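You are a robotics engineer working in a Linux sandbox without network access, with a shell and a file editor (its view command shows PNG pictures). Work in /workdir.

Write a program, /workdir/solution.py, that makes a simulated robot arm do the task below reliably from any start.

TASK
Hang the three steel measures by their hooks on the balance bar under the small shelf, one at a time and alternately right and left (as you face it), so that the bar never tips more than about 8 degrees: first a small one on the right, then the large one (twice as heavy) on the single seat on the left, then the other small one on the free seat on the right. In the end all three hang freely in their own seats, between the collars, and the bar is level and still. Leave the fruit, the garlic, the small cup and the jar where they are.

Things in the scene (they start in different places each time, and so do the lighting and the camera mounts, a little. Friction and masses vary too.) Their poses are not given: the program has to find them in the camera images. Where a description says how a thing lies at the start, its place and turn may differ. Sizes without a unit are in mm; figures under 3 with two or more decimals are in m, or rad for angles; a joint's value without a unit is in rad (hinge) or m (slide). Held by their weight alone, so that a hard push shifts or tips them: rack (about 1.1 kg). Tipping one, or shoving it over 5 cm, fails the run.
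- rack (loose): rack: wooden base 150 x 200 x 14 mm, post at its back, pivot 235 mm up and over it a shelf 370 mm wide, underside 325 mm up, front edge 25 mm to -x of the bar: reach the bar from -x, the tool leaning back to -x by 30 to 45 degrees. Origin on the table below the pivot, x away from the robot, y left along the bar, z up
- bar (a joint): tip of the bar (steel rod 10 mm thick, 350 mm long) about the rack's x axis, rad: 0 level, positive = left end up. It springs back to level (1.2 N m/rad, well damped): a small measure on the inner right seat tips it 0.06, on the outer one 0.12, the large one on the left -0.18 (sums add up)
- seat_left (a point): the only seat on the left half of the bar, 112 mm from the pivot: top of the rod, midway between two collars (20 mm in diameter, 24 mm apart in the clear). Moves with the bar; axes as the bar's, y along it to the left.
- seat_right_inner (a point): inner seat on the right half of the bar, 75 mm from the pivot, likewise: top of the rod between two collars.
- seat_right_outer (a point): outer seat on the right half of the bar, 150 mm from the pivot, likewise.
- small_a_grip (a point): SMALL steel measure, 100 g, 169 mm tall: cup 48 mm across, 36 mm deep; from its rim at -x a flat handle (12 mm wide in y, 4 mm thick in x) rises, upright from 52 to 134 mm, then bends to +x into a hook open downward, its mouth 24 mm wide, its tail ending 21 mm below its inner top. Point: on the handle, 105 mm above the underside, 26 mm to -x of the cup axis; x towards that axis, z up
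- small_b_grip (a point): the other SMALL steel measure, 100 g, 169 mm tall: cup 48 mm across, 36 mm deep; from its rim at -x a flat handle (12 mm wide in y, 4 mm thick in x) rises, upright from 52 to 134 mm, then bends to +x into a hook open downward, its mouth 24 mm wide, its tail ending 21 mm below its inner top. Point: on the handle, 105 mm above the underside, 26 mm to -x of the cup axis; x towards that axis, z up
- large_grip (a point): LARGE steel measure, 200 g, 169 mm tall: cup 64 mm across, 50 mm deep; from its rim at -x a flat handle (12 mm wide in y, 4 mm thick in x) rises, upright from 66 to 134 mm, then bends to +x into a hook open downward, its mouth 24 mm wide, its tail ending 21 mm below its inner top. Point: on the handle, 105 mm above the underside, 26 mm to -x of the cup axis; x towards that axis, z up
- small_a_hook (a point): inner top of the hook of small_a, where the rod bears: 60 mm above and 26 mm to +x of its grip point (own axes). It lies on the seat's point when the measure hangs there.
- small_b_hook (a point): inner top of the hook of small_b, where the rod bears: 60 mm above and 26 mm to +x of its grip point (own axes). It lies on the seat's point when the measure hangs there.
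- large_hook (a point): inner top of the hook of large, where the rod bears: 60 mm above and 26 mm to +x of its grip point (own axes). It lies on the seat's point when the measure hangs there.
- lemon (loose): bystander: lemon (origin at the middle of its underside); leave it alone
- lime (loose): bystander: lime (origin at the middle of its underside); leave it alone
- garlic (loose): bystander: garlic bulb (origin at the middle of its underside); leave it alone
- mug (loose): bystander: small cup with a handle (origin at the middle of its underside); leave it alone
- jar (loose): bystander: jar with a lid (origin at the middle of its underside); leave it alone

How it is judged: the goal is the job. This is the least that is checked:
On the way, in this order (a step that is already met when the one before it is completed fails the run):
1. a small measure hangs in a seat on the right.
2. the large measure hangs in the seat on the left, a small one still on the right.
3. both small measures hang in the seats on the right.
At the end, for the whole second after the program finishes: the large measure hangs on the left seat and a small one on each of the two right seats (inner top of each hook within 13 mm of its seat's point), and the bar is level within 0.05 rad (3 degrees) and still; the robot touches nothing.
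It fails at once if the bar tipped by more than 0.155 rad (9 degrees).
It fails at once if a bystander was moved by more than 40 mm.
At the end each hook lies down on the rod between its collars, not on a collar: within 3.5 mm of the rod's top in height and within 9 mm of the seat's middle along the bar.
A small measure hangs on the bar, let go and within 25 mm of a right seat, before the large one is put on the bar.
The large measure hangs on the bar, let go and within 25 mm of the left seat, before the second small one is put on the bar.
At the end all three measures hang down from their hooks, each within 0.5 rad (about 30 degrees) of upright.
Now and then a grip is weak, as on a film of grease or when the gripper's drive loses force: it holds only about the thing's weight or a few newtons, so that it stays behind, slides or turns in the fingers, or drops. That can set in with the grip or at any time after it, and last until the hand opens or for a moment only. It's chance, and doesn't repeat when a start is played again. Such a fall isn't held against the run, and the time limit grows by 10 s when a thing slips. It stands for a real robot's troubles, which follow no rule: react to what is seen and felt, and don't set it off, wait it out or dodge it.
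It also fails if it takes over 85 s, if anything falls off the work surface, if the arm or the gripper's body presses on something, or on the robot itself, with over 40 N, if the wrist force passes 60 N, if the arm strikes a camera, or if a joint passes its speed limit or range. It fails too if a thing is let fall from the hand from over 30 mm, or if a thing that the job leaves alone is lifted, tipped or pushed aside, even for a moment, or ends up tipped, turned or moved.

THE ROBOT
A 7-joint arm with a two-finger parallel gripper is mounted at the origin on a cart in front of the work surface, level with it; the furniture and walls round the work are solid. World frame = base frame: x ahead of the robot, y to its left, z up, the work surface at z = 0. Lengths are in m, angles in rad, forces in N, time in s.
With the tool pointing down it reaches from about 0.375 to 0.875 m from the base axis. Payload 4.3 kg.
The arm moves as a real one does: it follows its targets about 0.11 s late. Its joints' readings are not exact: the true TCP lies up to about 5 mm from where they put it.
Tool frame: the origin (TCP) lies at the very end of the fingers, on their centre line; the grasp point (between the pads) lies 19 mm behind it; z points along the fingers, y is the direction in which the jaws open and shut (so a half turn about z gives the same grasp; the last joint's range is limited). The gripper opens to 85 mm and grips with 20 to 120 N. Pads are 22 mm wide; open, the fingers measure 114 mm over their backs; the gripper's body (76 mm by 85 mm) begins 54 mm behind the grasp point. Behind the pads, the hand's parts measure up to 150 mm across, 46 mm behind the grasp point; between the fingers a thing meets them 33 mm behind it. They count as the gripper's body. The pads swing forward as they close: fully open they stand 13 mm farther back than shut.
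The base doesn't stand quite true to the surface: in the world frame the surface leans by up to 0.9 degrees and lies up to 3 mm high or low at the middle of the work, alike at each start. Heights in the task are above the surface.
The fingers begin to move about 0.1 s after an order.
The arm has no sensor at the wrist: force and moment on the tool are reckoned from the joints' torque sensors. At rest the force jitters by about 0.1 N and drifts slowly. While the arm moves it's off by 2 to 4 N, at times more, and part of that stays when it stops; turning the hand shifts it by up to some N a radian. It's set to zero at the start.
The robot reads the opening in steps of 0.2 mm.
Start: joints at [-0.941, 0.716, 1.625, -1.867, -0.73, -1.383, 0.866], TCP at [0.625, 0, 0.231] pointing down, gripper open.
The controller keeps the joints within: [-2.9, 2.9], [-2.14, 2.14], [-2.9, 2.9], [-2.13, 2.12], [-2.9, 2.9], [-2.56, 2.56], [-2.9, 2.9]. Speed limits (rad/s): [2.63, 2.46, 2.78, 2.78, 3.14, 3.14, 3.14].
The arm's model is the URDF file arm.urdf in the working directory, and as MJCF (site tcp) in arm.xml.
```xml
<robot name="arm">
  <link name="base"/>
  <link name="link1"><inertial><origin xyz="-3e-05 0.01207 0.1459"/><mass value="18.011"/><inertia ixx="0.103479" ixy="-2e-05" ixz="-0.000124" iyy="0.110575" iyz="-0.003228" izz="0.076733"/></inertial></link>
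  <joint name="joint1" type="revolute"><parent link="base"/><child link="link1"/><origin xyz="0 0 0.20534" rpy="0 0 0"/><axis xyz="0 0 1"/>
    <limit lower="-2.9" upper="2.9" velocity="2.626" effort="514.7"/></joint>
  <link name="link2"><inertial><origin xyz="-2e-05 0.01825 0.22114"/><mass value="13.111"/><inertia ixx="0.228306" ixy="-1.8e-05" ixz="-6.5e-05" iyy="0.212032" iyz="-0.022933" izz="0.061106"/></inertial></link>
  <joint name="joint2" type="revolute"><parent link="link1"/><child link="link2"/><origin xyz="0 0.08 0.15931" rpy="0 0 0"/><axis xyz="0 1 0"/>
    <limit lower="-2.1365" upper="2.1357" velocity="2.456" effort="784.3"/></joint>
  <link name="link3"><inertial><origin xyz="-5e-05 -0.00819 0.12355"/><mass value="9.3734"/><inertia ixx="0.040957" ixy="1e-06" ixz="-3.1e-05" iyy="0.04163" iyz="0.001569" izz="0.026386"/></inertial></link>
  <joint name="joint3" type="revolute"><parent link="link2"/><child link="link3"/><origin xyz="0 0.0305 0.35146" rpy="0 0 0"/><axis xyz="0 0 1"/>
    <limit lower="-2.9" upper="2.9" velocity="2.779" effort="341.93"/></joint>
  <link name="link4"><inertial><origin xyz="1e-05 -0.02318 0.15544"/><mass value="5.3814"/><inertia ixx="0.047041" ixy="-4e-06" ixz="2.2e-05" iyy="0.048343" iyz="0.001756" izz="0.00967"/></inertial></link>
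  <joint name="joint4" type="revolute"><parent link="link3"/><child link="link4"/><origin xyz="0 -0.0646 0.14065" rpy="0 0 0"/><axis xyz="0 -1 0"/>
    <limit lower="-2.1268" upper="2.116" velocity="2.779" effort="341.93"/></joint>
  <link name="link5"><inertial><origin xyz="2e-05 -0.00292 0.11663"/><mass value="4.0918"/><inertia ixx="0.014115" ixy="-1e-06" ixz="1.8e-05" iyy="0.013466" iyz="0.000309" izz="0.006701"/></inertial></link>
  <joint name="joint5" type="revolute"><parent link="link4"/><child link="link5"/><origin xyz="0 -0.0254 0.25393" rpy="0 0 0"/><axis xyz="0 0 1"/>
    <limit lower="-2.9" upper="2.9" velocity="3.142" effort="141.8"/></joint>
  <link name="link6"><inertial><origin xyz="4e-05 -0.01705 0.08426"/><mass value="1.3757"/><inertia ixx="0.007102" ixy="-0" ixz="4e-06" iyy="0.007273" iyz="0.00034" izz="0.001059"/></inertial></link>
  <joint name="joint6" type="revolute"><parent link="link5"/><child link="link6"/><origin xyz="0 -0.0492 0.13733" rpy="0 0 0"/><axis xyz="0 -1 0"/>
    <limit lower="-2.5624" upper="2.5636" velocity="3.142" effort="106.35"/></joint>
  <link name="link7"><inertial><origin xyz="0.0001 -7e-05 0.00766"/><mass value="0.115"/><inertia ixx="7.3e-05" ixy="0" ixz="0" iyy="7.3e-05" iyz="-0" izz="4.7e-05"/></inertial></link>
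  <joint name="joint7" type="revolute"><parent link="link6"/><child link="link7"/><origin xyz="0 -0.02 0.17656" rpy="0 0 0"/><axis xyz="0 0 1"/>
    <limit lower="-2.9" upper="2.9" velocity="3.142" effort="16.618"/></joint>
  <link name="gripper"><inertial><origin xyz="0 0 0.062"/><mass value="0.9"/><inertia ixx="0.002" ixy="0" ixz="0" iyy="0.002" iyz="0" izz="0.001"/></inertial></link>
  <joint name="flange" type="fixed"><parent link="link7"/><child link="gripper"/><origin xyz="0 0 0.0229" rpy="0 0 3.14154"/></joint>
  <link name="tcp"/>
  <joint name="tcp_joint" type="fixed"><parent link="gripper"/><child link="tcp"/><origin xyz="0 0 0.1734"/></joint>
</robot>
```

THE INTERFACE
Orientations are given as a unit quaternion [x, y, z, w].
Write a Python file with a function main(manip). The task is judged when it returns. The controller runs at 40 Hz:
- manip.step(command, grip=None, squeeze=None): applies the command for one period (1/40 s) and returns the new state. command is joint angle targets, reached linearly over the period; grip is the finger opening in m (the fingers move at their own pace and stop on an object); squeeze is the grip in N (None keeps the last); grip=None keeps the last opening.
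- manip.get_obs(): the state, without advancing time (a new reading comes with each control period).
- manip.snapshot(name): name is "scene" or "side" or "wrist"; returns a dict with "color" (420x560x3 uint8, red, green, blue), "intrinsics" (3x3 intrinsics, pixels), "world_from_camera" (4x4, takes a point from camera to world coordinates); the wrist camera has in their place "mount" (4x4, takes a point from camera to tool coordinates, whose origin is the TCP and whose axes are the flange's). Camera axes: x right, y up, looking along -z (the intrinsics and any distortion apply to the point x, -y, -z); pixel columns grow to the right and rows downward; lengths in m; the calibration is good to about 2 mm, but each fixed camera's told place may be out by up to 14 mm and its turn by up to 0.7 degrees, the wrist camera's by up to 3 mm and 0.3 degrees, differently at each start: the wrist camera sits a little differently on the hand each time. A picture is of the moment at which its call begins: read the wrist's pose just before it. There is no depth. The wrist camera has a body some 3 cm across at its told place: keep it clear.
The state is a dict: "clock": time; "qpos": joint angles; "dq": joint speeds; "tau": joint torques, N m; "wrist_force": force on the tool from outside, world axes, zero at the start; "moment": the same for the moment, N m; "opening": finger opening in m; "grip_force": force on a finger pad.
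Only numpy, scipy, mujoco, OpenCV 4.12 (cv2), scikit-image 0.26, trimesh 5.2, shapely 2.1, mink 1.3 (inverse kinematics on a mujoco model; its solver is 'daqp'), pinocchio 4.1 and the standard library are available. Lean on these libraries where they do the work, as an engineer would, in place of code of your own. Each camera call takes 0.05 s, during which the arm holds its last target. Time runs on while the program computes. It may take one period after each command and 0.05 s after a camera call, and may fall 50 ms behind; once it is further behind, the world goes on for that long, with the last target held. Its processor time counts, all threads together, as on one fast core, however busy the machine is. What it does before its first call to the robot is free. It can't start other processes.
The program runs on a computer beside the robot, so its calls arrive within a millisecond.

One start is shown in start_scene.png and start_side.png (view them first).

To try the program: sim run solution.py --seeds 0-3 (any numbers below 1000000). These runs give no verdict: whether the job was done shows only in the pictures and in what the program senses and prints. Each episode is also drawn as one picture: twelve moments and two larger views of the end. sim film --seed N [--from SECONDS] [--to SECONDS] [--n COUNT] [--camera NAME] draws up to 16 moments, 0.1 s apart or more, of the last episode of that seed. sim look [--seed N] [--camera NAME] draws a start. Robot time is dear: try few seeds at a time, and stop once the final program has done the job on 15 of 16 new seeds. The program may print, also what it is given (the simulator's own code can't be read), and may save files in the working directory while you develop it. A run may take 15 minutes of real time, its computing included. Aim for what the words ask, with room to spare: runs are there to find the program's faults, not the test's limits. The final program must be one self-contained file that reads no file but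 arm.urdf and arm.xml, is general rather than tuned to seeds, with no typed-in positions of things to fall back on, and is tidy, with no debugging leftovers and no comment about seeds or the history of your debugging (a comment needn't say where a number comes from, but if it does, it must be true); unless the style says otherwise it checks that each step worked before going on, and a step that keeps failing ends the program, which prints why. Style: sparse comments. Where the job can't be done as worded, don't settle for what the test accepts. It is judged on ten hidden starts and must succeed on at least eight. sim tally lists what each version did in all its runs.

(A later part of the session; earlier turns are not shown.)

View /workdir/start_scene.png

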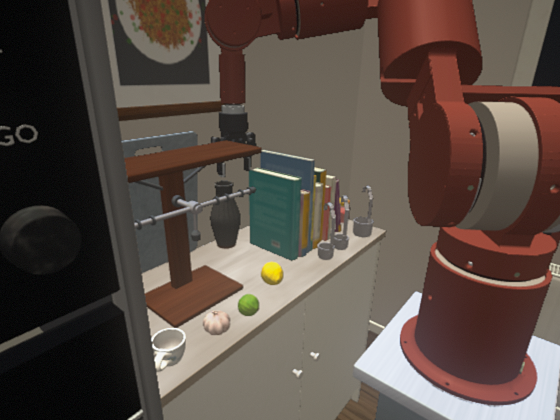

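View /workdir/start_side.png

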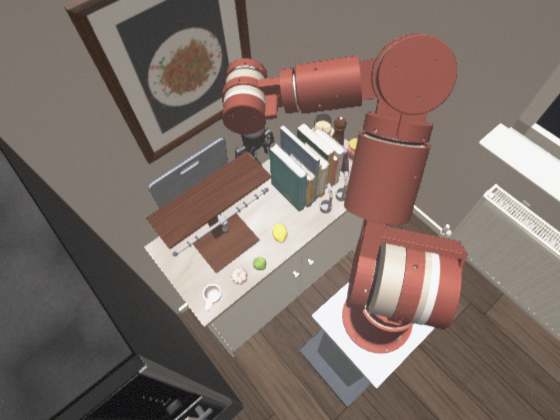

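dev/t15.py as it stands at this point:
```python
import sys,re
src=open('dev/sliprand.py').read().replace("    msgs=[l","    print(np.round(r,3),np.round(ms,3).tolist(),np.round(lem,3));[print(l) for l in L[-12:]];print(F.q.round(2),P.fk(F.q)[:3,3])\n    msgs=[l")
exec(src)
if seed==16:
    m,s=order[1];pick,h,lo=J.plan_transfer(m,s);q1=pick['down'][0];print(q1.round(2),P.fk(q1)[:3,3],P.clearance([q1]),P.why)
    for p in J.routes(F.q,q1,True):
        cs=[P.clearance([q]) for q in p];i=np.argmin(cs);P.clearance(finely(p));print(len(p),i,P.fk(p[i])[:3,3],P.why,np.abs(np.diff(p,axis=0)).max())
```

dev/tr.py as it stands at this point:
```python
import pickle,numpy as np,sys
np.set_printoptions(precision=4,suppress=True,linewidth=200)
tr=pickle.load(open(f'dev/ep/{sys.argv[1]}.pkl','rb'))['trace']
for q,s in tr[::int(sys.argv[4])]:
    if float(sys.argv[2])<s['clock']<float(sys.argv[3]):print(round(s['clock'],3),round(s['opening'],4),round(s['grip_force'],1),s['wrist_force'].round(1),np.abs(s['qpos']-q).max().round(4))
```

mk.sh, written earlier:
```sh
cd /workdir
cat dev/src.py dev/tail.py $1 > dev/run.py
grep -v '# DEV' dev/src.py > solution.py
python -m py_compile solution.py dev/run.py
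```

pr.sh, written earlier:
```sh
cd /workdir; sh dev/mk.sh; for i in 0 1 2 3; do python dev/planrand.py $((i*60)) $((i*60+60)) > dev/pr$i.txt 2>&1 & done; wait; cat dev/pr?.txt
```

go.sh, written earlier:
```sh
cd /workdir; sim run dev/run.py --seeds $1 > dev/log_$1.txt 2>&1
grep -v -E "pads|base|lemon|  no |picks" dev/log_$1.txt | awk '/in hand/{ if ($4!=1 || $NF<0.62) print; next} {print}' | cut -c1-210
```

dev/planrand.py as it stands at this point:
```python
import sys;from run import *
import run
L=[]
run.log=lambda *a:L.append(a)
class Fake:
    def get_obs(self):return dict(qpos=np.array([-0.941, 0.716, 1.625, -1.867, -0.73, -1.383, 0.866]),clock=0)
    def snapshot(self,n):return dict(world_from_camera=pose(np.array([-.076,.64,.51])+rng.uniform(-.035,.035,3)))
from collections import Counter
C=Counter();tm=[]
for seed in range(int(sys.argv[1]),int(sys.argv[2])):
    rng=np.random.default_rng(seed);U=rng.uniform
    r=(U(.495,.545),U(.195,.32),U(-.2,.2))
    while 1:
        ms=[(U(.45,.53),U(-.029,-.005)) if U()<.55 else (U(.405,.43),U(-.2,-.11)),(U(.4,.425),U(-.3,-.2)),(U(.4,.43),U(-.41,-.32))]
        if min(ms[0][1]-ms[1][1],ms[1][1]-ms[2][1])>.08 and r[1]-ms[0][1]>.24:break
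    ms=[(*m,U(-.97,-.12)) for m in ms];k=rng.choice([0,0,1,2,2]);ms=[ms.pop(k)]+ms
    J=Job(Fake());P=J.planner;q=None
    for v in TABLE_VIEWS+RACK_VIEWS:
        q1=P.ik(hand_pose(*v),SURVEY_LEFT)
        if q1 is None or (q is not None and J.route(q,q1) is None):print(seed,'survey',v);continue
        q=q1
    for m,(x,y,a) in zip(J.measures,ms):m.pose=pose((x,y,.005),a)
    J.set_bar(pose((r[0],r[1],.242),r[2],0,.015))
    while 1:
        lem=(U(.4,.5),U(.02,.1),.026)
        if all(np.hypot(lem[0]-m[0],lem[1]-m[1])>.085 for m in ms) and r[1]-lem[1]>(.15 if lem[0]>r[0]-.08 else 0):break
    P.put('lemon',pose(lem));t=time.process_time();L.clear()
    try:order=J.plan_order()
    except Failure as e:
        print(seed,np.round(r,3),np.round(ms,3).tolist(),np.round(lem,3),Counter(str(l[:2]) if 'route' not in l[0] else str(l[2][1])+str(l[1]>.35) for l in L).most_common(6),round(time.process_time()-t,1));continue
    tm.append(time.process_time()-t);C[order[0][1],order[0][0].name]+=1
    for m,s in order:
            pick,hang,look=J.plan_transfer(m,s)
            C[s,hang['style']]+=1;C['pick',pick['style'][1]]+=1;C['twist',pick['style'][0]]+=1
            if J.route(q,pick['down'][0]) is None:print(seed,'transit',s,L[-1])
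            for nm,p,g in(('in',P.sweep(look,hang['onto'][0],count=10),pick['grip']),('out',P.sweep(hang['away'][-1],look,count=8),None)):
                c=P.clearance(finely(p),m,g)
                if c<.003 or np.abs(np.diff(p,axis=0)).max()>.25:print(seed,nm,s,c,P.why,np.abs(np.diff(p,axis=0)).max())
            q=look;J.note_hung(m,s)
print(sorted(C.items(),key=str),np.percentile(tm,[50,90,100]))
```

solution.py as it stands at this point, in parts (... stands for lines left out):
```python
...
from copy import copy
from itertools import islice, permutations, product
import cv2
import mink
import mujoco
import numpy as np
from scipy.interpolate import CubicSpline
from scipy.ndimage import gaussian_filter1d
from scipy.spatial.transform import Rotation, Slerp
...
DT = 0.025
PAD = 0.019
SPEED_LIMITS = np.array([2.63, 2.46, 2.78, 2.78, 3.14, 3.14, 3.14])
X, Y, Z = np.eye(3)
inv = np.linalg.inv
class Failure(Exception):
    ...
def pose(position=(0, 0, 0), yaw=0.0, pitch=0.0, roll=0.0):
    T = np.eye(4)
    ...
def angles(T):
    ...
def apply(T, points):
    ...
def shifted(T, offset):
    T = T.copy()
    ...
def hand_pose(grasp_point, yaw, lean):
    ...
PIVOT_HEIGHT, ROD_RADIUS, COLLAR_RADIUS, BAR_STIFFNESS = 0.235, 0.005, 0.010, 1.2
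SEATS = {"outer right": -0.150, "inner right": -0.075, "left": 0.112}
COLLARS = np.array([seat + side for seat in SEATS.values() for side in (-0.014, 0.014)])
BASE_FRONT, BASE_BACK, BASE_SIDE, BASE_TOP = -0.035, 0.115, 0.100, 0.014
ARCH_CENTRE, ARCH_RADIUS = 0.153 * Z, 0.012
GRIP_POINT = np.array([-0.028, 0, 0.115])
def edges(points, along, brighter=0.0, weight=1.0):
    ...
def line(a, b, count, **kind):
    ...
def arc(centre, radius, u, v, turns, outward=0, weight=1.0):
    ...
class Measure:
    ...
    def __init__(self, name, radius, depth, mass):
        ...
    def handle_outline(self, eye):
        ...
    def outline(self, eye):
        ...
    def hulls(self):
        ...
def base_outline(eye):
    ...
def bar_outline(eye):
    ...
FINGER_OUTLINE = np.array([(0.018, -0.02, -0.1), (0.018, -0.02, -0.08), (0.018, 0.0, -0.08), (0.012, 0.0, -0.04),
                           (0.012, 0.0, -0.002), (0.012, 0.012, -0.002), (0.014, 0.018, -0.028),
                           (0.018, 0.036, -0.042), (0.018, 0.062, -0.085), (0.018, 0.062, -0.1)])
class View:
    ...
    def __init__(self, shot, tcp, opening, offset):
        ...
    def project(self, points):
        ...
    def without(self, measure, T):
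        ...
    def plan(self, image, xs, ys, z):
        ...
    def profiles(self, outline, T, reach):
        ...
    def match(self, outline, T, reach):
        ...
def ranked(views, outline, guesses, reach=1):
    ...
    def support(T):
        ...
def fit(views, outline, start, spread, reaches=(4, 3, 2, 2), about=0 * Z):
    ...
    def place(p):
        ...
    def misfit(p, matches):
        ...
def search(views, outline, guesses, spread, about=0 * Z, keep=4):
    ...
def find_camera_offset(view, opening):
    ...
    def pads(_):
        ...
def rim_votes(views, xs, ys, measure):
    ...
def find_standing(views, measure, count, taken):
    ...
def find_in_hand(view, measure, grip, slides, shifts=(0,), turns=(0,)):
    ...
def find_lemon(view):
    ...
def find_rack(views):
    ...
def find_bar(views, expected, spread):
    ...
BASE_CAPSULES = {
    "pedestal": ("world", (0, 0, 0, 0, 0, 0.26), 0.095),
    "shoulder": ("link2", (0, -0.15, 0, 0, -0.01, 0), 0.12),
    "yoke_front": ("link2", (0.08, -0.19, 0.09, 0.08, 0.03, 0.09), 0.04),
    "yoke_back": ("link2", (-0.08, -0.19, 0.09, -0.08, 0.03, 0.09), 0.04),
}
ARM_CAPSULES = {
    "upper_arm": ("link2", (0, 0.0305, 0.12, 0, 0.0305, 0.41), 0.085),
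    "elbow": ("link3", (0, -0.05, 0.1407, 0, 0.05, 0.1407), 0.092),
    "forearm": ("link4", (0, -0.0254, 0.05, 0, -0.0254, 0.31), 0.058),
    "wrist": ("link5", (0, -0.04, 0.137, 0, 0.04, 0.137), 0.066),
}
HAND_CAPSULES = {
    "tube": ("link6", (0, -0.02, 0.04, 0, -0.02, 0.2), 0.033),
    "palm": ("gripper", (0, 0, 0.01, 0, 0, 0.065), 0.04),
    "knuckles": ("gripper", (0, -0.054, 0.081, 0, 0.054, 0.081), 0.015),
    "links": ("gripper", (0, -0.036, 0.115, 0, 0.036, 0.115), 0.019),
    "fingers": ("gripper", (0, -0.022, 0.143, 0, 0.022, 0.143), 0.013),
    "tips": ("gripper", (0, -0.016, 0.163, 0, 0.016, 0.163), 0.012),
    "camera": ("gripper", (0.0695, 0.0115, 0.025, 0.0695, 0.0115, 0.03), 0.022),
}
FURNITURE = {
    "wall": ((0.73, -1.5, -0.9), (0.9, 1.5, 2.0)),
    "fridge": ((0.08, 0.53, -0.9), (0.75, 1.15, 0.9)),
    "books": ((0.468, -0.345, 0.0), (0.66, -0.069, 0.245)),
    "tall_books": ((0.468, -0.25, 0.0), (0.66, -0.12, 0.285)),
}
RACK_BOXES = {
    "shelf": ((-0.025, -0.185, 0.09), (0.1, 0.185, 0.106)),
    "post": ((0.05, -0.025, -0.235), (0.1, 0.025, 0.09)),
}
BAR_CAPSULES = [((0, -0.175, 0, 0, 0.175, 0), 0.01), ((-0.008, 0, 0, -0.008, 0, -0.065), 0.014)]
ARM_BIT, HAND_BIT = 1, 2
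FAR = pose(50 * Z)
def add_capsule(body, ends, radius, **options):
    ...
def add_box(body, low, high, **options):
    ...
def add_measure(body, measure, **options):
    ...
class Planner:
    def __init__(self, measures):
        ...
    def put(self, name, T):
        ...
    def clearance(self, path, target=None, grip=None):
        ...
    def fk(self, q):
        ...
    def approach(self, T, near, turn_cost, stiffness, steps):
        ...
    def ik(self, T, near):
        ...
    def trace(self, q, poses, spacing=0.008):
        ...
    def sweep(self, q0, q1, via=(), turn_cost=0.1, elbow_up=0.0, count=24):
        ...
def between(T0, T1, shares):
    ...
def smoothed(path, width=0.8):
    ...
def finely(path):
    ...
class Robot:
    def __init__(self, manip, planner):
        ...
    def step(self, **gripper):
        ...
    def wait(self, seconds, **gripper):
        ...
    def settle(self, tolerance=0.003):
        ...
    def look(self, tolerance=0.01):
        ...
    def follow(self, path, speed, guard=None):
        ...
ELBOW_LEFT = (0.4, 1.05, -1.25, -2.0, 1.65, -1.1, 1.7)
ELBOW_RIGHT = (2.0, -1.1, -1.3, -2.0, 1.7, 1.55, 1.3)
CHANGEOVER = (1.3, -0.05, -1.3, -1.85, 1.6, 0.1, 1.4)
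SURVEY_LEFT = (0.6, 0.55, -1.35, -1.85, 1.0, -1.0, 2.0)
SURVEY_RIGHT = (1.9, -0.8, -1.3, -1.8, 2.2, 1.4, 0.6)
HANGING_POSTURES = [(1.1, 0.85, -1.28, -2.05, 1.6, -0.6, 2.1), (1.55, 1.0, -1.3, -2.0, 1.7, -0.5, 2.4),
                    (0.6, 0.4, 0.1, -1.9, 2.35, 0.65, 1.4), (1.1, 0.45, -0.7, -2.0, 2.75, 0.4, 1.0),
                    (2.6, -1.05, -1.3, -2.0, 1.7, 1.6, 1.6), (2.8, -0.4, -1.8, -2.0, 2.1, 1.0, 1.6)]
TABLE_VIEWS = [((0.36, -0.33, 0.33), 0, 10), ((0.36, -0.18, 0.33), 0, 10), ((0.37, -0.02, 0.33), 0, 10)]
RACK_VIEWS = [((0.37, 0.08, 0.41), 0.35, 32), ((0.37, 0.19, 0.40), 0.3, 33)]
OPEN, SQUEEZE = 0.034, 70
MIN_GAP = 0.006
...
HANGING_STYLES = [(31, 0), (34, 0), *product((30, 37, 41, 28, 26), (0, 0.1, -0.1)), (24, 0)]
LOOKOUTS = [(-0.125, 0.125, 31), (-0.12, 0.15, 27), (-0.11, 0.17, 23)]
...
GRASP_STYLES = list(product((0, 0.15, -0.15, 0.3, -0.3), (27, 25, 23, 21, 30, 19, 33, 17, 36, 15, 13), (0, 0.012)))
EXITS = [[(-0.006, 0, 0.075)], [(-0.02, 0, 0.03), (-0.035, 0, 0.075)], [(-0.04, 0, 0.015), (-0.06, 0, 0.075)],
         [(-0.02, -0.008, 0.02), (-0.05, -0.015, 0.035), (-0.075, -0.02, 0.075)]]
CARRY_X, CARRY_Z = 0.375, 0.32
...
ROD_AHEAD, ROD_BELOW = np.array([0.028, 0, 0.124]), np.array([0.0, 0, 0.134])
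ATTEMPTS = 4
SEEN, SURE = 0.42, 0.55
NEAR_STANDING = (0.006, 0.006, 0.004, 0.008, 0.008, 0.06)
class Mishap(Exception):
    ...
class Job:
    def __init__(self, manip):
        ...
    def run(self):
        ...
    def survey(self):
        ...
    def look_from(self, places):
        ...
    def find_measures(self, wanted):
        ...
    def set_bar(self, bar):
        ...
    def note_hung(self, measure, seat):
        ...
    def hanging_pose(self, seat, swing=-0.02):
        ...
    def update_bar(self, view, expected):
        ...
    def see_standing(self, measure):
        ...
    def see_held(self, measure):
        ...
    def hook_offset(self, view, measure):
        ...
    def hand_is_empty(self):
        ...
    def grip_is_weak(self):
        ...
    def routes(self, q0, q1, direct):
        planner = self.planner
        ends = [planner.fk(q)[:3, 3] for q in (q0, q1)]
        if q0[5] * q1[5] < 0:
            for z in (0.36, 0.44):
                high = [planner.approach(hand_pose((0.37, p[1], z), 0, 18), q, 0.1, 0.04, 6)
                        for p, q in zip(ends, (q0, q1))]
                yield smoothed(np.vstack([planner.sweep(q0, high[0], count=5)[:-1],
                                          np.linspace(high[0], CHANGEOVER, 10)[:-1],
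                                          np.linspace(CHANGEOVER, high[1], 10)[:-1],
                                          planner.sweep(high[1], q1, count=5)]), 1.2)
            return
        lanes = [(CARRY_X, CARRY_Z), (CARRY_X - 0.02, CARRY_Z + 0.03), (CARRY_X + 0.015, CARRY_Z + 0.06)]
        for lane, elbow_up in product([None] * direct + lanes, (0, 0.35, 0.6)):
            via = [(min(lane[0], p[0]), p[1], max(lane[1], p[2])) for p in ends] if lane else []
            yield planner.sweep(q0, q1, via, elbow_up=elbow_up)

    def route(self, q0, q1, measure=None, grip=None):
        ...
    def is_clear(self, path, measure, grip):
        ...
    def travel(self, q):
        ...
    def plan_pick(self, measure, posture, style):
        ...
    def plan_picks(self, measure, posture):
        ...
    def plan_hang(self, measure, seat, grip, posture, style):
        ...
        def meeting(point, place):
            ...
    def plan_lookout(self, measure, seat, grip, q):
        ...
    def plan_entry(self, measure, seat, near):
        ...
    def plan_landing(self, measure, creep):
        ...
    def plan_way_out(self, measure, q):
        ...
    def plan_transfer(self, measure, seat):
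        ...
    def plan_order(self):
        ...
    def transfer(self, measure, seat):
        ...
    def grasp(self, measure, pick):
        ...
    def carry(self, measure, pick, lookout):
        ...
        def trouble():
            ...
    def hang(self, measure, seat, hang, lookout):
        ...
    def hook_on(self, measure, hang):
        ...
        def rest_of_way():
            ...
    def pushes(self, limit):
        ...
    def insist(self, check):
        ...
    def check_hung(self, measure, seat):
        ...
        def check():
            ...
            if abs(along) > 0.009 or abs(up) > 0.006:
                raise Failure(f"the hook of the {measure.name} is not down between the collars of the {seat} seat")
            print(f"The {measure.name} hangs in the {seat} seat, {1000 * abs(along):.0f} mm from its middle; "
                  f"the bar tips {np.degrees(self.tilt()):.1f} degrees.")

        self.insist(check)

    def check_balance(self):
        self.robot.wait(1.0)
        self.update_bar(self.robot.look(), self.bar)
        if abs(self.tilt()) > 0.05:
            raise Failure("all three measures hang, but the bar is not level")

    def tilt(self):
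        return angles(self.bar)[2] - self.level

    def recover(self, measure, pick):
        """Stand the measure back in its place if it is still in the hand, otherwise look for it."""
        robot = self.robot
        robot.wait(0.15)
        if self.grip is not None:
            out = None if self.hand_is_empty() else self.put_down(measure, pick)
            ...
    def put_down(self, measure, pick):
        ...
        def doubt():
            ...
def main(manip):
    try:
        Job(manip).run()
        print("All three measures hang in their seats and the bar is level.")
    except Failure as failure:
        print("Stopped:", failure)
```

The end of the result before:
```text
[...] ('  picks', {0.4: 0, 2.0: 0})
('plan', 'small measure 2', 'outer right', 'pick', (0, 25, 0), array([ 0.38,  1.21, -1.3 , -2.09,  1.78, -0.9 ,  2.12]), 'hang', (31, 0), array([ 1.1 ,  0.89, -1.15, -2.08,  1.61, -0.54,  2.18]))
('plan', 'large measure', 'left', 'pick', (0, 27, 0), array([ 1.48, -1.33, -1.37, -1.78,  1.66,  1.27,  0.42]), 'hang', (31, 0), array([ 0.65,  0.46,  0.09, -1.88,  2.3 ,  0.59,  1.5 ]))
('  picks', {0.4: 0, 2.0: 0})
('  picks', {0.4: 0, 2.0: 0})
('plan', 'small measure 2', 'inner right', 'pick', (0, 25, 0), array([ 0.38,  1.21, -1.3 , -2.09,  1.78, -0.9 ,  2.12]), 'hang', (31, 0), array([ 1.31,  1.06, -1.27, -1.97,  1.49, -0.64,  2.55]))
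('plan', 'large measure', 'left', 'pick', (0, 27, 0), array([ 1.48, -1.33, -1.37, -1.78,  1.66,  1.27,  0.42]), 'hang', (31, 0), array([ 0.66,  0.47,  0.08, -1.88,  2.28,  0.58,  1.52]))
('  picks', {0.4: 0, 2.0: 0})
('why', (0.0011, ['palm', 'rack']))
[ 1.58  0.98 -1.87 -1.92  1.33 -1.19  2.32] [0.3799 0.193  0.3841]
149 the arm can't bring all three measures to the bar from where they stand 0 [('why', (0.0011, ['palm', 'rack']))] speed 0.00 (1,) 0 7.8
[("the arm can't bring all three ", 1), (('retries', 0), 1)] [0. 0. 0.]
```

```bash
cd /workdir && python - <<'E'
p='dev/src.py'; s=open(p).read()
def rep(a,b):
    global s
    assert s.count(a)==1,(s.count(a),a)
    s=s.replace(a,b)
rep('''            for z in (0.36, 0.44):
                high = [planner.approach(hand_pose((0.37, p[1], z), 0, 18), q, 0.1, 0.04, 6)''','''            for x, z in ((0.37, 0.36), (0.37, 0.44), (0.34, 0.34), (0.33, 0.28)):
                high = [planner.approach(hand_pose((x, p[1], z), 0, 18), q, 0.1, 0.04, 6)''')
open(p,'w').write(s)
E
sed -i "s/C\[s,hang\['style'\]\]+=1;/C[s,round(180-np.degrees(np.arccos(P.fk(hang['onto'][-1])[2,2])))]+=1;/" dev/planrand.py
sh dev/mk.sh; python dev/t15.py 16 17 | tail -6 | cut -c1-200; sh dev/pr.sh | cut -c1-700
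```

```text
('SLIP', 1.6, 0.006, 0.2)
('small measure 2: the grip gave way; trying again',)
('mishap',)
('plan', 'small measure 2', 'inner right', 'pick', (0, 27, 0), array([ 0.15,  1.22, -1.28, -2.  ,  1.79, -0.88,  2.12]), 'hang', (31, 0), array([ 1.33,  1.09, -1.26, -1.88,  1.37, -0.64,  2.79]))
[ 1.46  1.31 -1.93 -1.8   1.37 -1.33  2.88] [0.4118 0.2156 0.3507]
[('ok', 1), (('retries', 1), 1)] [43.725 43.725 43.725]
[(('inner right', 30), 1), (('inner right', 31), 59), (('left', 31), 59), (('left', 34), 1), (('outer right', 'small measure 1'), 60), (('outer right', 30), 1), (('outer right', 31), 59), (('pick', 15), 3), (('pick', 17), 7), (('pick', 19), 9), (('pick', 21), 11), (('pick', 23), 19), (('pick', 25), 21), (('pick', 27), 104), (('pick', 30), 2), (('pick', 33), 1), (('pick', 36), 3), (('twist', -0.15), 7), (('twist', 0), 164), (('twist', 0.15), 4), (('twist', 0.3), 5)] [0.5038 0.7137 2.1164]
85 [ 0.497  0.254 -0.015] [[0.52, -0.01, -0.849], [0.406, -0.234, -0.533], [0.405, -0.363, -0.903]] [0.405 0.04  0.026] [("('  picks', {2.0: 0, 0.4: 0})", 4), ("('plan', 'small measure 1')", 2), ("('plan', 'small measure 2')", 2)] 6.3
[(('inner right', 'small measure 1'), 1), (('inner right', 'small measure 2'), 1), (('inner right', 31), 59), (('left', 31), 59), (('outer right', 'small measure 1'), 56), (('outer right', 'small measure 2'), 1), (('outer right', 30), 1), (('outer right', 31), 58), (('pick', 13), 6), (('pick', 15), 2), (('pick', 17), 3), (('pick', 19), 9), (('pick', 21), 9), (('pick', 23), 17), (('pick', 25), 22), (('pick', 27), 105), (('pick', 30), 1), (('pick', 33), 3), (('twist', -0.15), 3), (('twist', 0), 166), (('twist', 0.15), 6), (('twist', 0.3), 2)] [0.5243 0.7005 7.7989]
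139 [ 0.516  0.267 -0.143] [[0.521, -0.011, -0.688], [0.401, -0.205, -0.399], [0.403, -0.348, -0.959]] [0.426 0.088 0.026] [("('  no', 'lookout')", 264), ("('  no', 'hang')", 168), ("('  picks', {2.0: 3})", 4), ("('plan', 'small measure 1')", 2), ("('plan', 'small measure 2')", 2)] 51.9
149 [ 0.499  0.228 -0.111] [[0.417, -0.403, -0.199], [0.523, -0.016, -0.849], [0.407, -0.236, -0.714]] [0.409 0.04  0.026] [("('  picks', {0.4: 0, 2.0: 0})", 4), ("('plan', 'small measure 2')", 2), ("('plan', 'large measure')", 2)] 8.2
[(('inner right', 31), 58), (('left', 30), 1), (('left', 31), 56), (('left', 34), 1), (('outer right', 'small measure 1'), 57), (('outer right', 'small measure 2'), 1), (('outer right', 28), 1), (('outer right', 30), 1), (('outer right', 31), 56), (('pick', 13), 1), (('pick', 15), 3), (('pick', 17), 3), (('pick', 19), 9), (('pick', 21), 11), (('pick', 23), 17), (('pick', 25), 27), (('pick', 27), 99), (('pick', 30), 1), (('pick', 33), 1), (('pick', 36), 2), (('twist', -0.15), 2), (('twist', -0.3), 3), (('twist', 0), 167), (('twist', 0.15), 2)] [0.4639 0.8853 1.9304]
[(('inner right', 'small measure 1'), 1), (('inner right', 31), 60), (('left', 30), 1), (('left', 31), 59), (('outer right', 'small measure 1'), 57), (('outer right', 'small measure 2'), 2), (('outer right', 30), 1), (('outer right', 31), 59), (('pick', 13), 1), (('pick', 15), 3), (('pick', 17), 7), (('pick', 19), 9), (('pick', 21), 16), (('pick', 23), 10), (('pick', 25), 22), (('pick', 27), 109), (('pick', 36), 3), (('twist', -0.15), 3), (('twist', -0.3), 1), (('twist', 0), 172), (('twist', 0.15), 2), (('twist', 0.3), 2)] [0.5134 0.9056 4.1071]
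Traceback (most recent call last):
  File "/workdir/dev/t15.py", line 5, in <module>
    m,s=order[1];pick,h,lo=J.plan_transfer(m,s);q1=pick['down'][0];print(q1.round(2),P.fk(q1)[:3,3],P.clearance([q1]),P.why)
                 ^^^^^^^^^
TypeError: cannot unpack non-iterable NoneType object
```

```bash
cd /workdir && sh dev/mk.sh dev/inject.py && sh dev/go.sh 100 | grep -v -E " bar \[|standing"
```

```text
seed 100: ran (67.57 s, 1.62 s of it while the program computed)
  peaks (forces smoothed over 0.04 s; joint_speed as a share of its limit): {'wrist_N': 17.42, 'joint_speed': 0.61}
  printed:
      9.2 plan small measure 2 outer right pick (0, 27, 0) [ 0.29  1.2  -1.28 -2.04  1.81 -0.88  2.05] hang (31, 0) [ 1.11  0.89 -1.07 -1.95  1.53 -0.54  2.19]
      9.3 plan large measure left pick (0, 25, 0) [ 2.38 -1.14 -1.38 -2.1   1.66  1.73  2.08] hang (31, 0) [ 0.66  0.49  0.16 -1.81  2.29  0.58  1.38]
      9.4 plan small measure 1 inner right pick (0, 27, 0) [-0.16  1.16 -1.2  -1.88  1.79 -1.08  1.52] hang (31, 0) [ 1.32  1.07 -1.25 -1.85  1.49 -0.69  2.49]
      9.5 plan small measure 2 outer right pick (0, 27, 0) [ 0.29  1.2  -1.28 -2.04  1.81 -0.88  2.05] hang (31, 0) [ 1.11  0.89 -1.07 -1.95  1.53 -0.54  2.19]
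     11.3 pregrasp [ 0.4285 -0.2775  0.0046 -0.8192  0.0011  0.0014] 0.82 rel [ 0.0034 -0.001  -0.001  -0.0135  0.0039  0.0039]
     12.9 in hand 11 [-0.0004 -0.0006  0.0011  0.0167  0.0092 -0.0019] hook [ 0.001  -0.0003  0.0011] 0.79
     13.9 INJECT low
    small measure 2: the grip gave way; trying again
     13.9 mishap
     17.8 plan small measure 2 outer right pick (0, 27, 0) [ 0.27  1.2  -1.27 -2.04  1.81 -0.89  2.03] hang (31, 0) [ 1.11  0.89 -1.07 -1.95  1.53 -0.54  2.19]
     18.5 pregrasp [ 0.4291 -0.2773  0.0044 -0.8181  0.0018  0.0001] 0.83 rel [ 0.0003  0.0005 -0.0003 -0.0208  0.0018  0.0001]
     20.0 in hand 11 [-0.0004 -0.0005  0.0014  0.0198  0.0072 -0.0036] hook [0.0007 0.     0.0014] 0.78
     24.8 INJECT ahead
     31.2 hung outer right [-0.0004 -0.0037 -0.0013] [-0.1021 -0.022   0.0374] 0.76
    The small measure 2 hangs in the outer right seat, 4 mm from its middle; the bar tips 6.7 degrees.
     31.4 plan large measure left pick (0, 25, 0) [ 2.38 -1.14 -1.38 -2.1   1.66  1.73  2.08] hang (31, 0) [ 0.66  0.49  0.16 -1.81  2.29  0.58  1.38]
     34.6 pregrasp [ 0.43   -0.1298  0.0001 -0.7376  0.0027 -0.0061] 0.75 rel [-0.0021 -0.0043 -0.0056 -0.0034  0.0068 -0.0034]
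     36.2 in hand 11 [ 0.0001 -0.0008  0.0003  0.0097  0.0019 -0.0074] hook [0.0004 0.0003 0.0003] 0.72
     37.1 INJECT low
    large measure: the grip gave way; trying again
     37.1 mishap
     40.8 plan large measure left pick (0, 23, 0) [ 2.35 -1.15 -1.38 -2.09  1.67  1.7   2.04] hang (31, 0) [ 0.66  0.5   0.16 -1.81  2.29  0.58  1.38]
     41.4 pregrasp [ 0.4304 -0.1292 -0.0012 -0.7274  0.0059 -0.0074] 0.79 rel [-0.0001  0.0007 -0.0013  0.0043  0.0059 -0.0074]
     43.0 in hand 11 [-0.0001 -0.0005  0.0006 -0.0008  0.005  -0.0073] hook [0.0006 0.0006 0.0006] 0.71
     51.5 hung left [-0.0003  0.0002 -0.0026] [ 0.0154 -0.0865 -0.0136] 0.77
    The large measure hangs in the left seat, 0 mm from its middle; the bar tips -2.9 degrees.
     51.6 plan small measure 1 inner right pick (0, 27, 0) [-0.16  1.16 -1.2  -1.88  1.79 -1.08  1.52] hang (31, 0) [ 1.32  1.07 -1.25 -1.85  1.49 -0.69  2.5 ]
     54.9 pregrasp [ 0.4289 -0.3868  0.0059 -0.5333 -0.0013 -0.0043] 0.8 rel [ 0.0027 -0.0019 -0.0003 -0.0199  0.0025 -0.0009]
     56.5 in hand 11 [-0.0007 -0.0003  0.001   0.0227  0.0097 -0.0029] hook [0.0008 0.0002 0.001 ] 0.75
     61.8 INJECT over
     65.0 hung inner right [ 0.0002 -0.0012 -0.0018] [-0.0467 -0.0311  0.0221] 0.77
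    The small measure 1 hangs in the inner right seat, 1 mm from its middle; the bar tips 0.1 degrees.
    All three measures hang in their seats and the bar is level.
     66.1 end
    low force []
    saved 8
seed 100 drawn, picture: /workdir/pics/film_19_100.png
1 run
```

```bash
cd /workdir && python - <<'E'
p='dev/src.py'; s=open(p).read()
a=s.index('    def check_balance(self):');b=s.index('    def tilt(self):')
s=s[:a]+'''    def check_balance(self):
        tilts = []
        for pause in (1.5, 0.2, 0.3):
            self.robot.wait(pause)
            self.update_bar(self.robot.look(), self.bar)
            tilts.append(self.tilt())
        if np.abs(tilts).max() > 0.05 or np.ptp(tilts) > 0.008:
            raise Failure("all three measures hang, but the bar is not level and still")

'''+s[b:]
s=s.replace("the bar is level.\")","the bar is level and still.\")")
open(p,'w').write(s)
E
sh dev/mk.sh; md5sum solution.py; sim run solution.py --seeds 200-203
```

```text
2cdf208fe834181ada9266287fbc8d20  solution.py
seed 200: ran (63.16 s, 0.83 s of it while the program computed)
  peaks (forces smoothed over 0.04 s; joint_speed as a share of its limit): {'wrist_N': 14.96, 'joint_speed': 0.6}
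  printed:
    The small measure 2 hangs in the outer right seat, 5 mm from its middle; the bar tips 6.6 degrees.
    large measure: the grip is weak; trying again
    large measure: the grip is weak; trying again
    large measure: the grip is weak; trying again
    The large measure hangs in the left seat, 0 mm from its middle; the bar tips -3.7 degrees.
    The small measure 1 hangs in the inner right seat, 1 mm from its middle; the bar tips -0.3 degrees.
    All three measures hang in their seats and the bar is level and still.
seed 201: ran (49.83 s, 0.85 s of it while the program computed)
  peaks (forces smoothed over 0.04 s; joint_speed as a share of its limit): {'wrist_N': 16.4, 'joint_speed': 0.6}
  printed:
    The small measure 2 hangs in the outer right seat, 5 mm from its middle; the bar tips 7.0 degrees.
    The large measure hangs in the left seat, 0 mm from its middle; the bar tips -3.5 degrees.
    The small measure 1 hangs in the inner right seat, 0 mm from its middle; the bar tips -0.3 degrees.
    All three measures hang in their seats and the bar is level and still.
seed 202: ran (54.5 s, 1.82 s of it while the program computed)
  peaks (forces smoothed over 0.04 s; joint_speed as a share of its limit): {'wrist_N': 17.55, 'joint_speed': 0.59}
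  printed:
    The small measure 2 hangs in the outer right seat, 5 mm from its middle; the bar tips 7.0 degrees.
    large measure: the grip is weak; trying again
    The large measure hangs in the left seat, 1 mm from its middle; the bar tips -2.9 degrees.
    The small measure 1 hangs in the inner right seat, 0 mm from its middle; the bar tips 0.1 degrees.
    All three measures hang in their seats and the bar is level and still.
seed 203: ran (49.33 s, 0.8 s of it while the program computed)
  peaks (forces smoothed over 0.04 s; joint_speed as a share of its limit): {'wrist_N': 20.14, 'joint_speed': 0.61}
  printed:
    The small measure 2 hangs in the outer right seat, 5 mm from its middle; the bar tips 7.0 degrees.
    The large measure hangs in the left seat, 1 mm from its middle; the bar tips -3.4 degrees.
    The small measure 1 hangs in the inner right seat, 1 mm from its middle; the bar tips -0.1 degrees.
    All three measures hang in their seats and the bar is level and still.
seed 200 drawn, picture: /workdir/pics/film_23_200.png
seed 201 drawn, picture: /workdir/pics/film_23_201.png
seed 202 drawn, picture: /workdir/pics/film_23_202.png
seed 203 drawn, picture: /workdir/pics/film_23_203.png
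4 run
```

```bash
cd /workdir && sim film --seed 200 --from 24 --to 42 --n 16 --camera wrist; sim run dev/run.py --seeds 200 > dev/log_200.txt; sed -n '/hung outer/,$p' dev/log_200.txt | cut -c1-200
```

```text
picture: /workdir/pics/part_3_200.png
     20.6 hung outer right [-0.0002 -0.0047 -0.0004] [-0.0349 -0.016   0.0298] 0.75
    The small measure 2 hangs in the outer right seat, 5 mm from its middle; the bar tips 6.6 degrees.
     20.7 plan large measure left pick (0, 27, 0.012) [ 2.62 -1.14 -1.36 -2.09  1.63  1.74  2.01] hang (31, 0) [ 0.6   0.49  0.17 -1.79  2.32  0.59  1.33]
     23.8 pregrasp [ 0.4628 -0.0193 -0.0008 -0.4362  0.0011 -0.011 ] 0.76 rel [-0.003  -0.0023 -0.0037  0.0027  0.0021 -0.0026]
     25.6 in hand 11 [ 0.0008 -0.0005 -0.0016  0.0044  0.0053 -0.01  ] hook [ 0.0016  0.001  -0.0016] 0.71
     26.3 in hand 1 [ 0.0001 -0.     -0.0008  0.0023  0.0058 -0.0009] hook [ 0.001   0.0001 -0.0008] 0.72
     28.9 in hand 1 [-0.     -0.0001 -0.0004 -0.0023  0.0043 -0.0005] hook [ 0.0006 -0.0001 -0.0004] 0.79
     28.9 bar [0.5484 0.2842 0.2412 0.0315 0.0077 0.1267] 0.9 rel [ 0.0005  0.0006  0.0023 -0.0024 -0.     -0.0021]
     30.2 in hand 1 [ 0.0002  0.     -0.0003  0.004   0.0008 -0.0004] hook [ 0.0003  0.0001 -0.0003] 0.77
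    Stopped: the large measure ran into the rack
     31.7 end
    low force []
    saved 9
seed 200 drawn, picture: /workdir/pics/film_24_200.png
1 run
```

```bash
cd /workdir && head -3 dev/log_200.txt; python dev/tr.py 9 25.0 26.5 3; python dev/tr.py 9 30.1 31.8 1
```

View /workdir/pics/part_3_200.png

View /workdir/pics/film_24_200.png

```text
seed 200: ran (33.04 s, 1.07 s of it while the program computed)
  peaks (forces smoothed over 0.04 s; joint_speed as a share of its limit): {'wrist_N': 14.66, 'joint_speed': 0.57}
  printed:
25.008 0.034 0.0 [ 0.  -1.3 -0.4] 0.0033
25.083 0.034 0.0 [ 0.1 -1.3 -0.5] 0.0033
25.158 0.034 0.0 [ 0.2 -1.4 -0.7] 0.0032
25.233 0.034 0.0 [ 0.3 -1.8 -0.6] 0.0024
25.308 0.034 0.0 [ 0.3 -1.5 -0.5] 0.0012
25.383 0.0245 0.0 [ 0.2 -1.8 -0.2] 0.0006
25.458 0.0132 0.0 [-0.  -1.8 -0.2] 0.0006
25.533 0.0102 68.2 [-3.1 -0.2 13.6] 0.0007
25.658 0.0102 68.2 [-3.1 -0.1 14. ] 0.0006
25.733 0.0102 68.2 [-3.  -0.1 13.9] 0.0014
25.808 0.0102 68.2 [-3.3  0.7 13.7] 0.0049
25.883 0.01 68.2 [ 0.4 -1.2 -2.7] 0.0107
25.958 0.01 68.2 [ 1.6 -1.4 -2.4] 0.0144
26.033 0.01 68.2 [ 1.  -1.  -3.4] 0.0106
26.108 0.01 68.2 [ 1.5 -2.6 -2.5] 0.0046
26.183 0.01 68.2 [ 0.3 -1.9 -2.8] 0.0046
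26.308 0.01 68.2 [ 0.  -1.1 -3.3] 0.0023
26.383 0.01 68.2 [ 0.4 -0.7 -3.1] 0.0047
26.458 0.01 68.2 [ 0.9 -0.3 -3.2] 0.0127
30.117 0.01 68.2 [-0.6 -0.4 -3.7] 0.0047
30.192 0.01 68.2 [-0.2 -0.3 -3.9] 0.005
30.217 0.01 68.2 [-0.2 -0.5 -4. ] 0.005
30.242 0.01 68.2 [-0.2 -0.1 -4.1] 0.005
30.267 0.01 68.2 [-0.2 -0.3 -3.9] 0.005
30.292 0.01 68.2 [-0.3 -0.3 -4.1] 0.005
30.317 0.01 68.2 [-0.2 -0.3 -3.9] 0.005
30.342 0.01 68.2 [-0.1 -0.2 -3.8] 0.0048
30.367 0.01 68.2 [-0.1 -0.1 -3.7] 0.0047
30.392 0.01 68.2 [ 0.1 -0.2 -3.9] 0.0044
30.417 0.01 68.2 [-0.2 -0.2 -3.9] 0.0041
30.442 0.01 68.2 [-0.3 -0.3 -3.8] 0.0037
30.467 0.01 68.2 [-0.1 -0.2 -3.8] 0.0032
30.492 0.01 68.2 [-0.1 -0.2 -3.6] 0.0027
30.517 0.01 68.3 [ 0.1 -0.3 -3.4] 0.0023
30.542 0.01 68.3 [ 0.4 -0.3 -3.7] 0.0019
30.567 0.01 68.3 [ 0.7 -0.2 -3.8] 0.0015
30.592 0.01 68.3 [ 0.8  0.1 -3.8] 0.0013
30.617 0.01 68.3 [ 0.8  0.1 -3.7] 0.0012
30.642 0.01 68.3 [ 1.  -0.1 -3.5] 0.0013
30.667 0.01 68.3 [ 1.   0.  -3.3] 0.0017
30.692 0.01 68.3 [ 0.9  0.  -3.2] 0.0022
30.717 0.01 68.3 [ 0.7  0.  -3. ] 0.0029
30.742 0.01 68.3 [ 0.5 -0.5 -3. ] 0.0035
30.767 0.01 68.3 [ 0.2  0.  -3.2] 0.0042
30.792 0.01 68.3 [ 0.1  0.5 -3.5] 0.0049
30.817 0.01 68.3 [-0.2  0.6 -3.3] 0.0061
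30.842 0.01 68.3 [-0.1  0.7 -3.1] 0.0069
30.867 0.01 68.3 [-0.7  0.9 -2.8] 0.0072
30.892 0.01 68.3 [-0.6  1.  -2.7] 0.0079
30.917 0.01 68.3 [-0.5  1.1 -2.9] 0.0086
30.942 0.01 68.3 [-0.4  0.6 -2.8] 0.0092
30.967 0.01 68.3 [-0.3  0.2 -3.2] 0.0096
30.992 0.01 68.3 [-0.2 -0.1 -3.1] 0.01
31.017 0.01 68.3 [ 0.1 -0.5 -3.5] 0.0102
31.042 0.01 68.3 [ 0.7 -0.6 -3.1] 0.0103
31.067 0.01 68.3 [ 0.3  0.  -2.2] 0.0102
31.092 0.01 68.3 [ 0.4 -0.2 -2.2] 0.01
31.117 0.01 68.3 [ 0.2  0.3 -1.4] 0.01
31.142 0.01 68.3 [ 0.9  0.8 -1.3] 0.01
31.167 0.01 68.3 [ 0.8  1.  -1.7] 0.0103
31.192 0.01 68.3 [-0.3  1.3 -1.6] 0.0106
31.217 0.01 68.3 [-0.3  1.1 -1.5] 0.011
31.242 0.01 68.3 [ 0.7  0.5 -1. ] 0.0112
31.267 0.01 68.3 [ 1.3  0.1 -0.8] 0.0112
31.292 0.01 68.3 [ 1.1 -0.3 -1.3] 0.0111
31.317 0.01 68.3 [ 1.4  0.1 -1. ] 0.0145
31.342 0.01 68.3 [ 0.9  1.2 -1.4] 0.0157
31.367 0.01 68.3 [ 0.6  0.7 -1.9] 0.0155
31.392 0.01 68.3 [ 0.8  0.5 -1.8] 0.0156
31.417 0.01 68.3 [ 0.6  0.7 -1.5] 0.016
31.442 0.01 68.3 [ 0.7  1.3 -1.7] 0.0164
31.467 0.01 68.3 [ 0.5  1.2 -1.6] 0.0164
31.492 0.01 68.3 [ 1.8  0.3 -2.2] 0.0165
31.517 0.01 68.3 [ 1.8  0.3 -2.2] 0.0166
31.542 0.01 68.3 [ 1.6  0.1 -1.9] 0.0167
31.567 0.01 68.3 [ 1.7 -0.3 -1.6] 0.0167
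31.592 0.01 68.3 [ 2.5 -0.4 -1.8] 0.0166
31.617 0.01 68.3 [ 2.4  0.4 -1.7] 0.0164
31.642 0.01 68.3 [ 2.4  0.1 -1.5] 0.0161
31.667 0.01 68.3 [ 1.9  0.6 -0.7] 0.0156
31.692 0.01 68.7 [3.4 0.8 3.9] 0.0149
```

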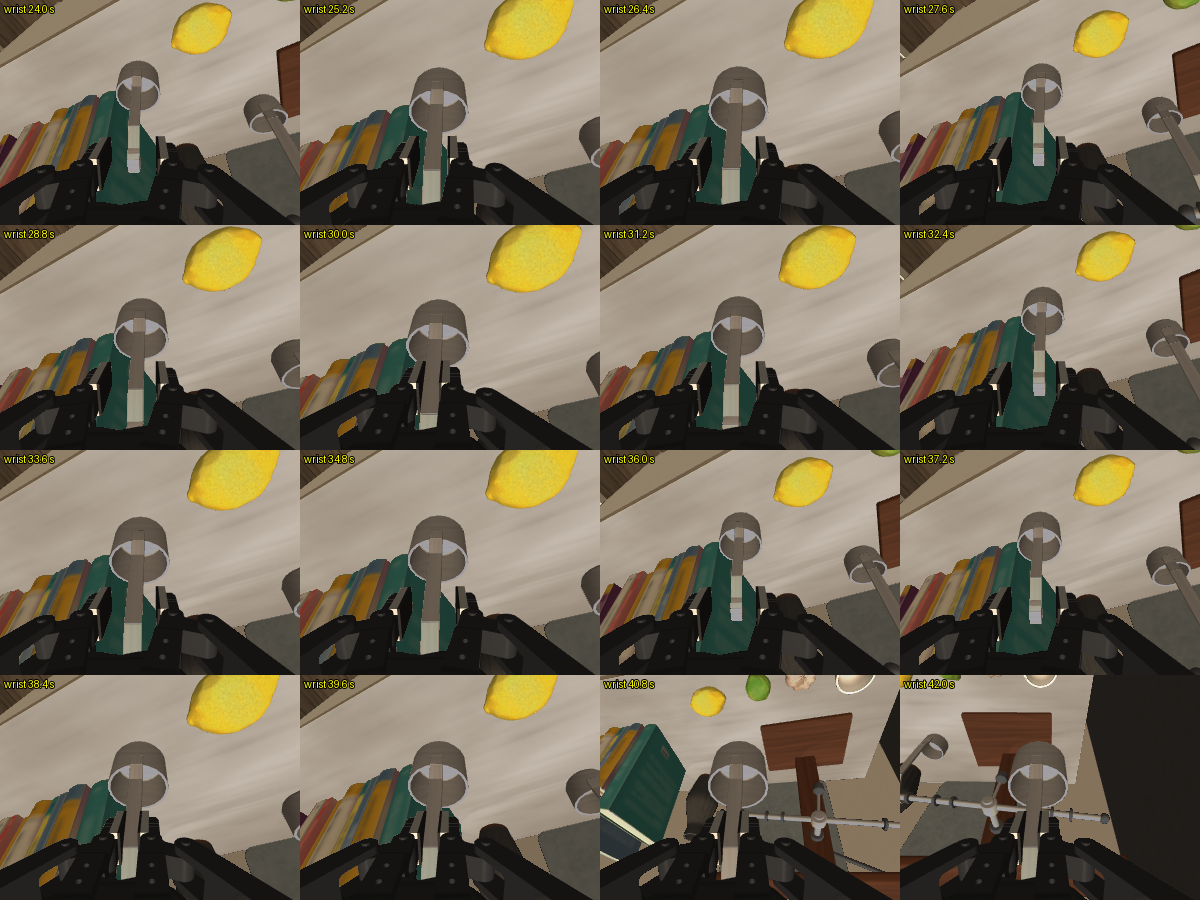

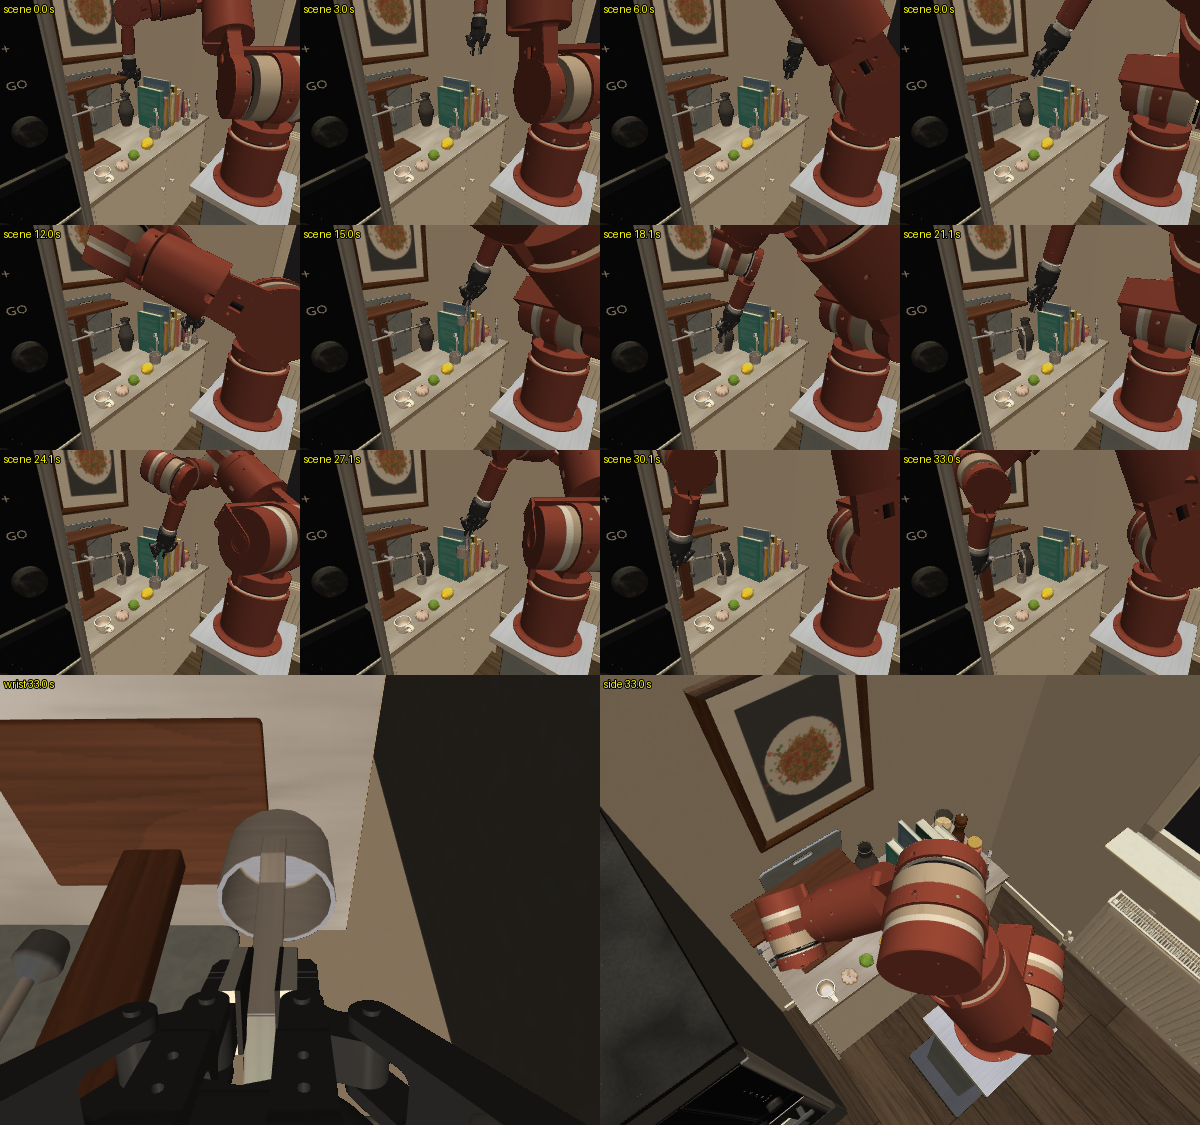

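```bash
cd /workdir && python - <<'E'
import sys;sys.path.insert(0,'.')
import pickle,numpy as np
import solution as S
np.set_printoptions(precision=4,suppress=True,linewidth=200)
pl=S.Planner([])
for n in range(2,10):
    tr=pickle.load(open(f'dev/ep/{n}.pkl','rb'))['trace']
    t=np.array([s['clock'] for _,s in tr]);o=np.array([s['opening'] for _,s in tr]);F=np.array([s['wrist_force'] for _,s in tr])
    P=np.array([pl.fk(s['qpos'])[:3,3] for _,s in tr])
    rel=[i for i in np.flatnonzero((o[:-1]<.0125)&(o[1:]>=.0125)) if P[i,2]>.15]
    if n==9: rel=rel+[len(t)-1]
    for i in rel:
        j=np.searchsorted(t,t[i]-(2.3 if i<len(t)-1 else 1.2))
        d=np.linalg.norm(F[j:i+1]-F[j],axis=1);k=j+d.argmax();jump=np.linalg.norm(np.diff(F[j:i+1],axis=0),axis=1);kk=j+1+jump.argmax()
        print(n,round(t[i],1),'max dev',d.max().round(1),F[k]-F[j],'max jump',jump.max().round(1),F[kk]-F[kk-1],'below top',((P[j:i+1,2].max()-P[kk,2])*1000).round(1),'total',((P[j:i+1,2].max()-P[i,2])*1000).round(1))
E
```

```text
2 18.1 max dev 2.9 [-1.5304 -0.4973 -2.417 ] max jump 2.0 [-0.1609 -1.2965 -1.5159] below top 20.2 total 125.3
2 30.8 max dev 4.8 [1.2033 1.2992 4.48  ] max jump 1.8 [ 0.3513 -0.0392 -1.763 ] below top 18.8 total 50.1
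2 43.1 max dev 3.5 [3.0197 1.1719 1.3055] max jump 2.6 [ 2.1836 -0.3791  1.3178] below top 150.5 total 152.3
3 18.7 max dev 4.4 [ 3.6621 -0.0048  2.4299] max jump 2.4 [-0.0541 -1.6622 -1.6782] below top 122.0 total 134.6
3 29.8 max dev 5.4 [2.6142 1.7238 4.4043] max jump 2.0 [-1.848   0.6928 -0.536 ] below top 48.6 total 115.8
3 41.4 max dev 4.7 [-2.3319 -0.495  -4.0723] max jump 4.5 [ 3.3118 -0.0554  3.1193] below top 159.5 total 163.0
4 18.3 max dev 3.3 [-3.1716 -0.8329 -0.2095] max jump 2.9 [2.2716 0.2954 1.8412] below top 107.2 total 121.4
4 31.4 max dev 5.4 [2.28   1.9887 4.4729] max jump 1.7 [0.5162 0.4704 1.5391] below top 39.4 total 54.2
4 44.0 max dev 4.1 [ 3.9003 -0.0367  1.2425] max jump 3.5 [ 2.9889 -0.6336  1.7065] below top 144.9 total 148.6
5 18.6 max dev 3.2 [ 0.6406 -0.2219 -3.1459] max jump 2.7 [ 1.3456 -0.2403  2.3719] below top 121.0 total 135.2
5 33.1 max dev 4.4 [3.801  0.0108 2.1511] max jump 2.7 [0.7885 0.0506 2.5708] below top 45.3 total 56.7
5 45.8 max dev 4.3 [-1.1044 -0.3865 -4.155 ] max jump 2.4 [-2.2681 -0.0142 -0.8141] below top 12.3 total 168.0
6 18.9 max dev 3.8 [ 2.6458 -2.7511  0.169 ] max jump 2.2 [ 2.1801 -0.521   0.0606] below top 61.5 total 136.0
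6 32.5 max dev 5.5 [2.7742 2.0342 4.3476] max jump 4.0 [ 1.3405 -1.0008  3.6293] below top 37.8 total 53.1
6 45.3 max dev 7.0 [5.9213 3.1244 2.1939] max jump 4.5 [2.9977 0.9722 3.2332] below top 164.4 total 168.1
7 27.1 max dev 4.6 [3.1207 0.5026 3.3474] max jump 1.6 [1.1164 1.1655 0.1806] below top 14.8 total 50.3
7 47.2 max dev 4.9 [ 3.0362 -0.0952  3.8597] max jump 4.3 [2.3081 0.4673 3.6556] below top 39.3 total 54.1
7 60.8 max dev 3.6 [ 2.9337 -2.0977  0.3986] max jump 2.1 [1.6298 0.608  1.1663] below top 34.9 total 38.7
8 29.5 max dev 3.4 [2.0658 1.4634 2.2679] max jump 2.2 [-0.8281  0.2543 -2.0659] below top 67.4 total 128.9
8 49.8 max dev 5.1 [3.0897 1.4405 3.737 ] max jump 1.8 [ 1.7126 -0.1648  0.5184] below top 8.6 total 51.9
8 63.3 max dev 3.5 [ 1.1611 -0.5045  3.2658] max jump 1.9 [1.4097 0.1631 1.3309] below top 33.8 total 38.1
9 18.8 max dev 4.7 [-2.5111  0.3094 -3.9973] max jump 3.0 [1.7091 0.2529 2.4393] below top 113.5 total 128.0
9 31.7 max dev 8.3 [3.5028 0.9633 7.4896] max jump 4.8 [1.4583 0.1431 4.5807] below top 37.9 total 37.9
```

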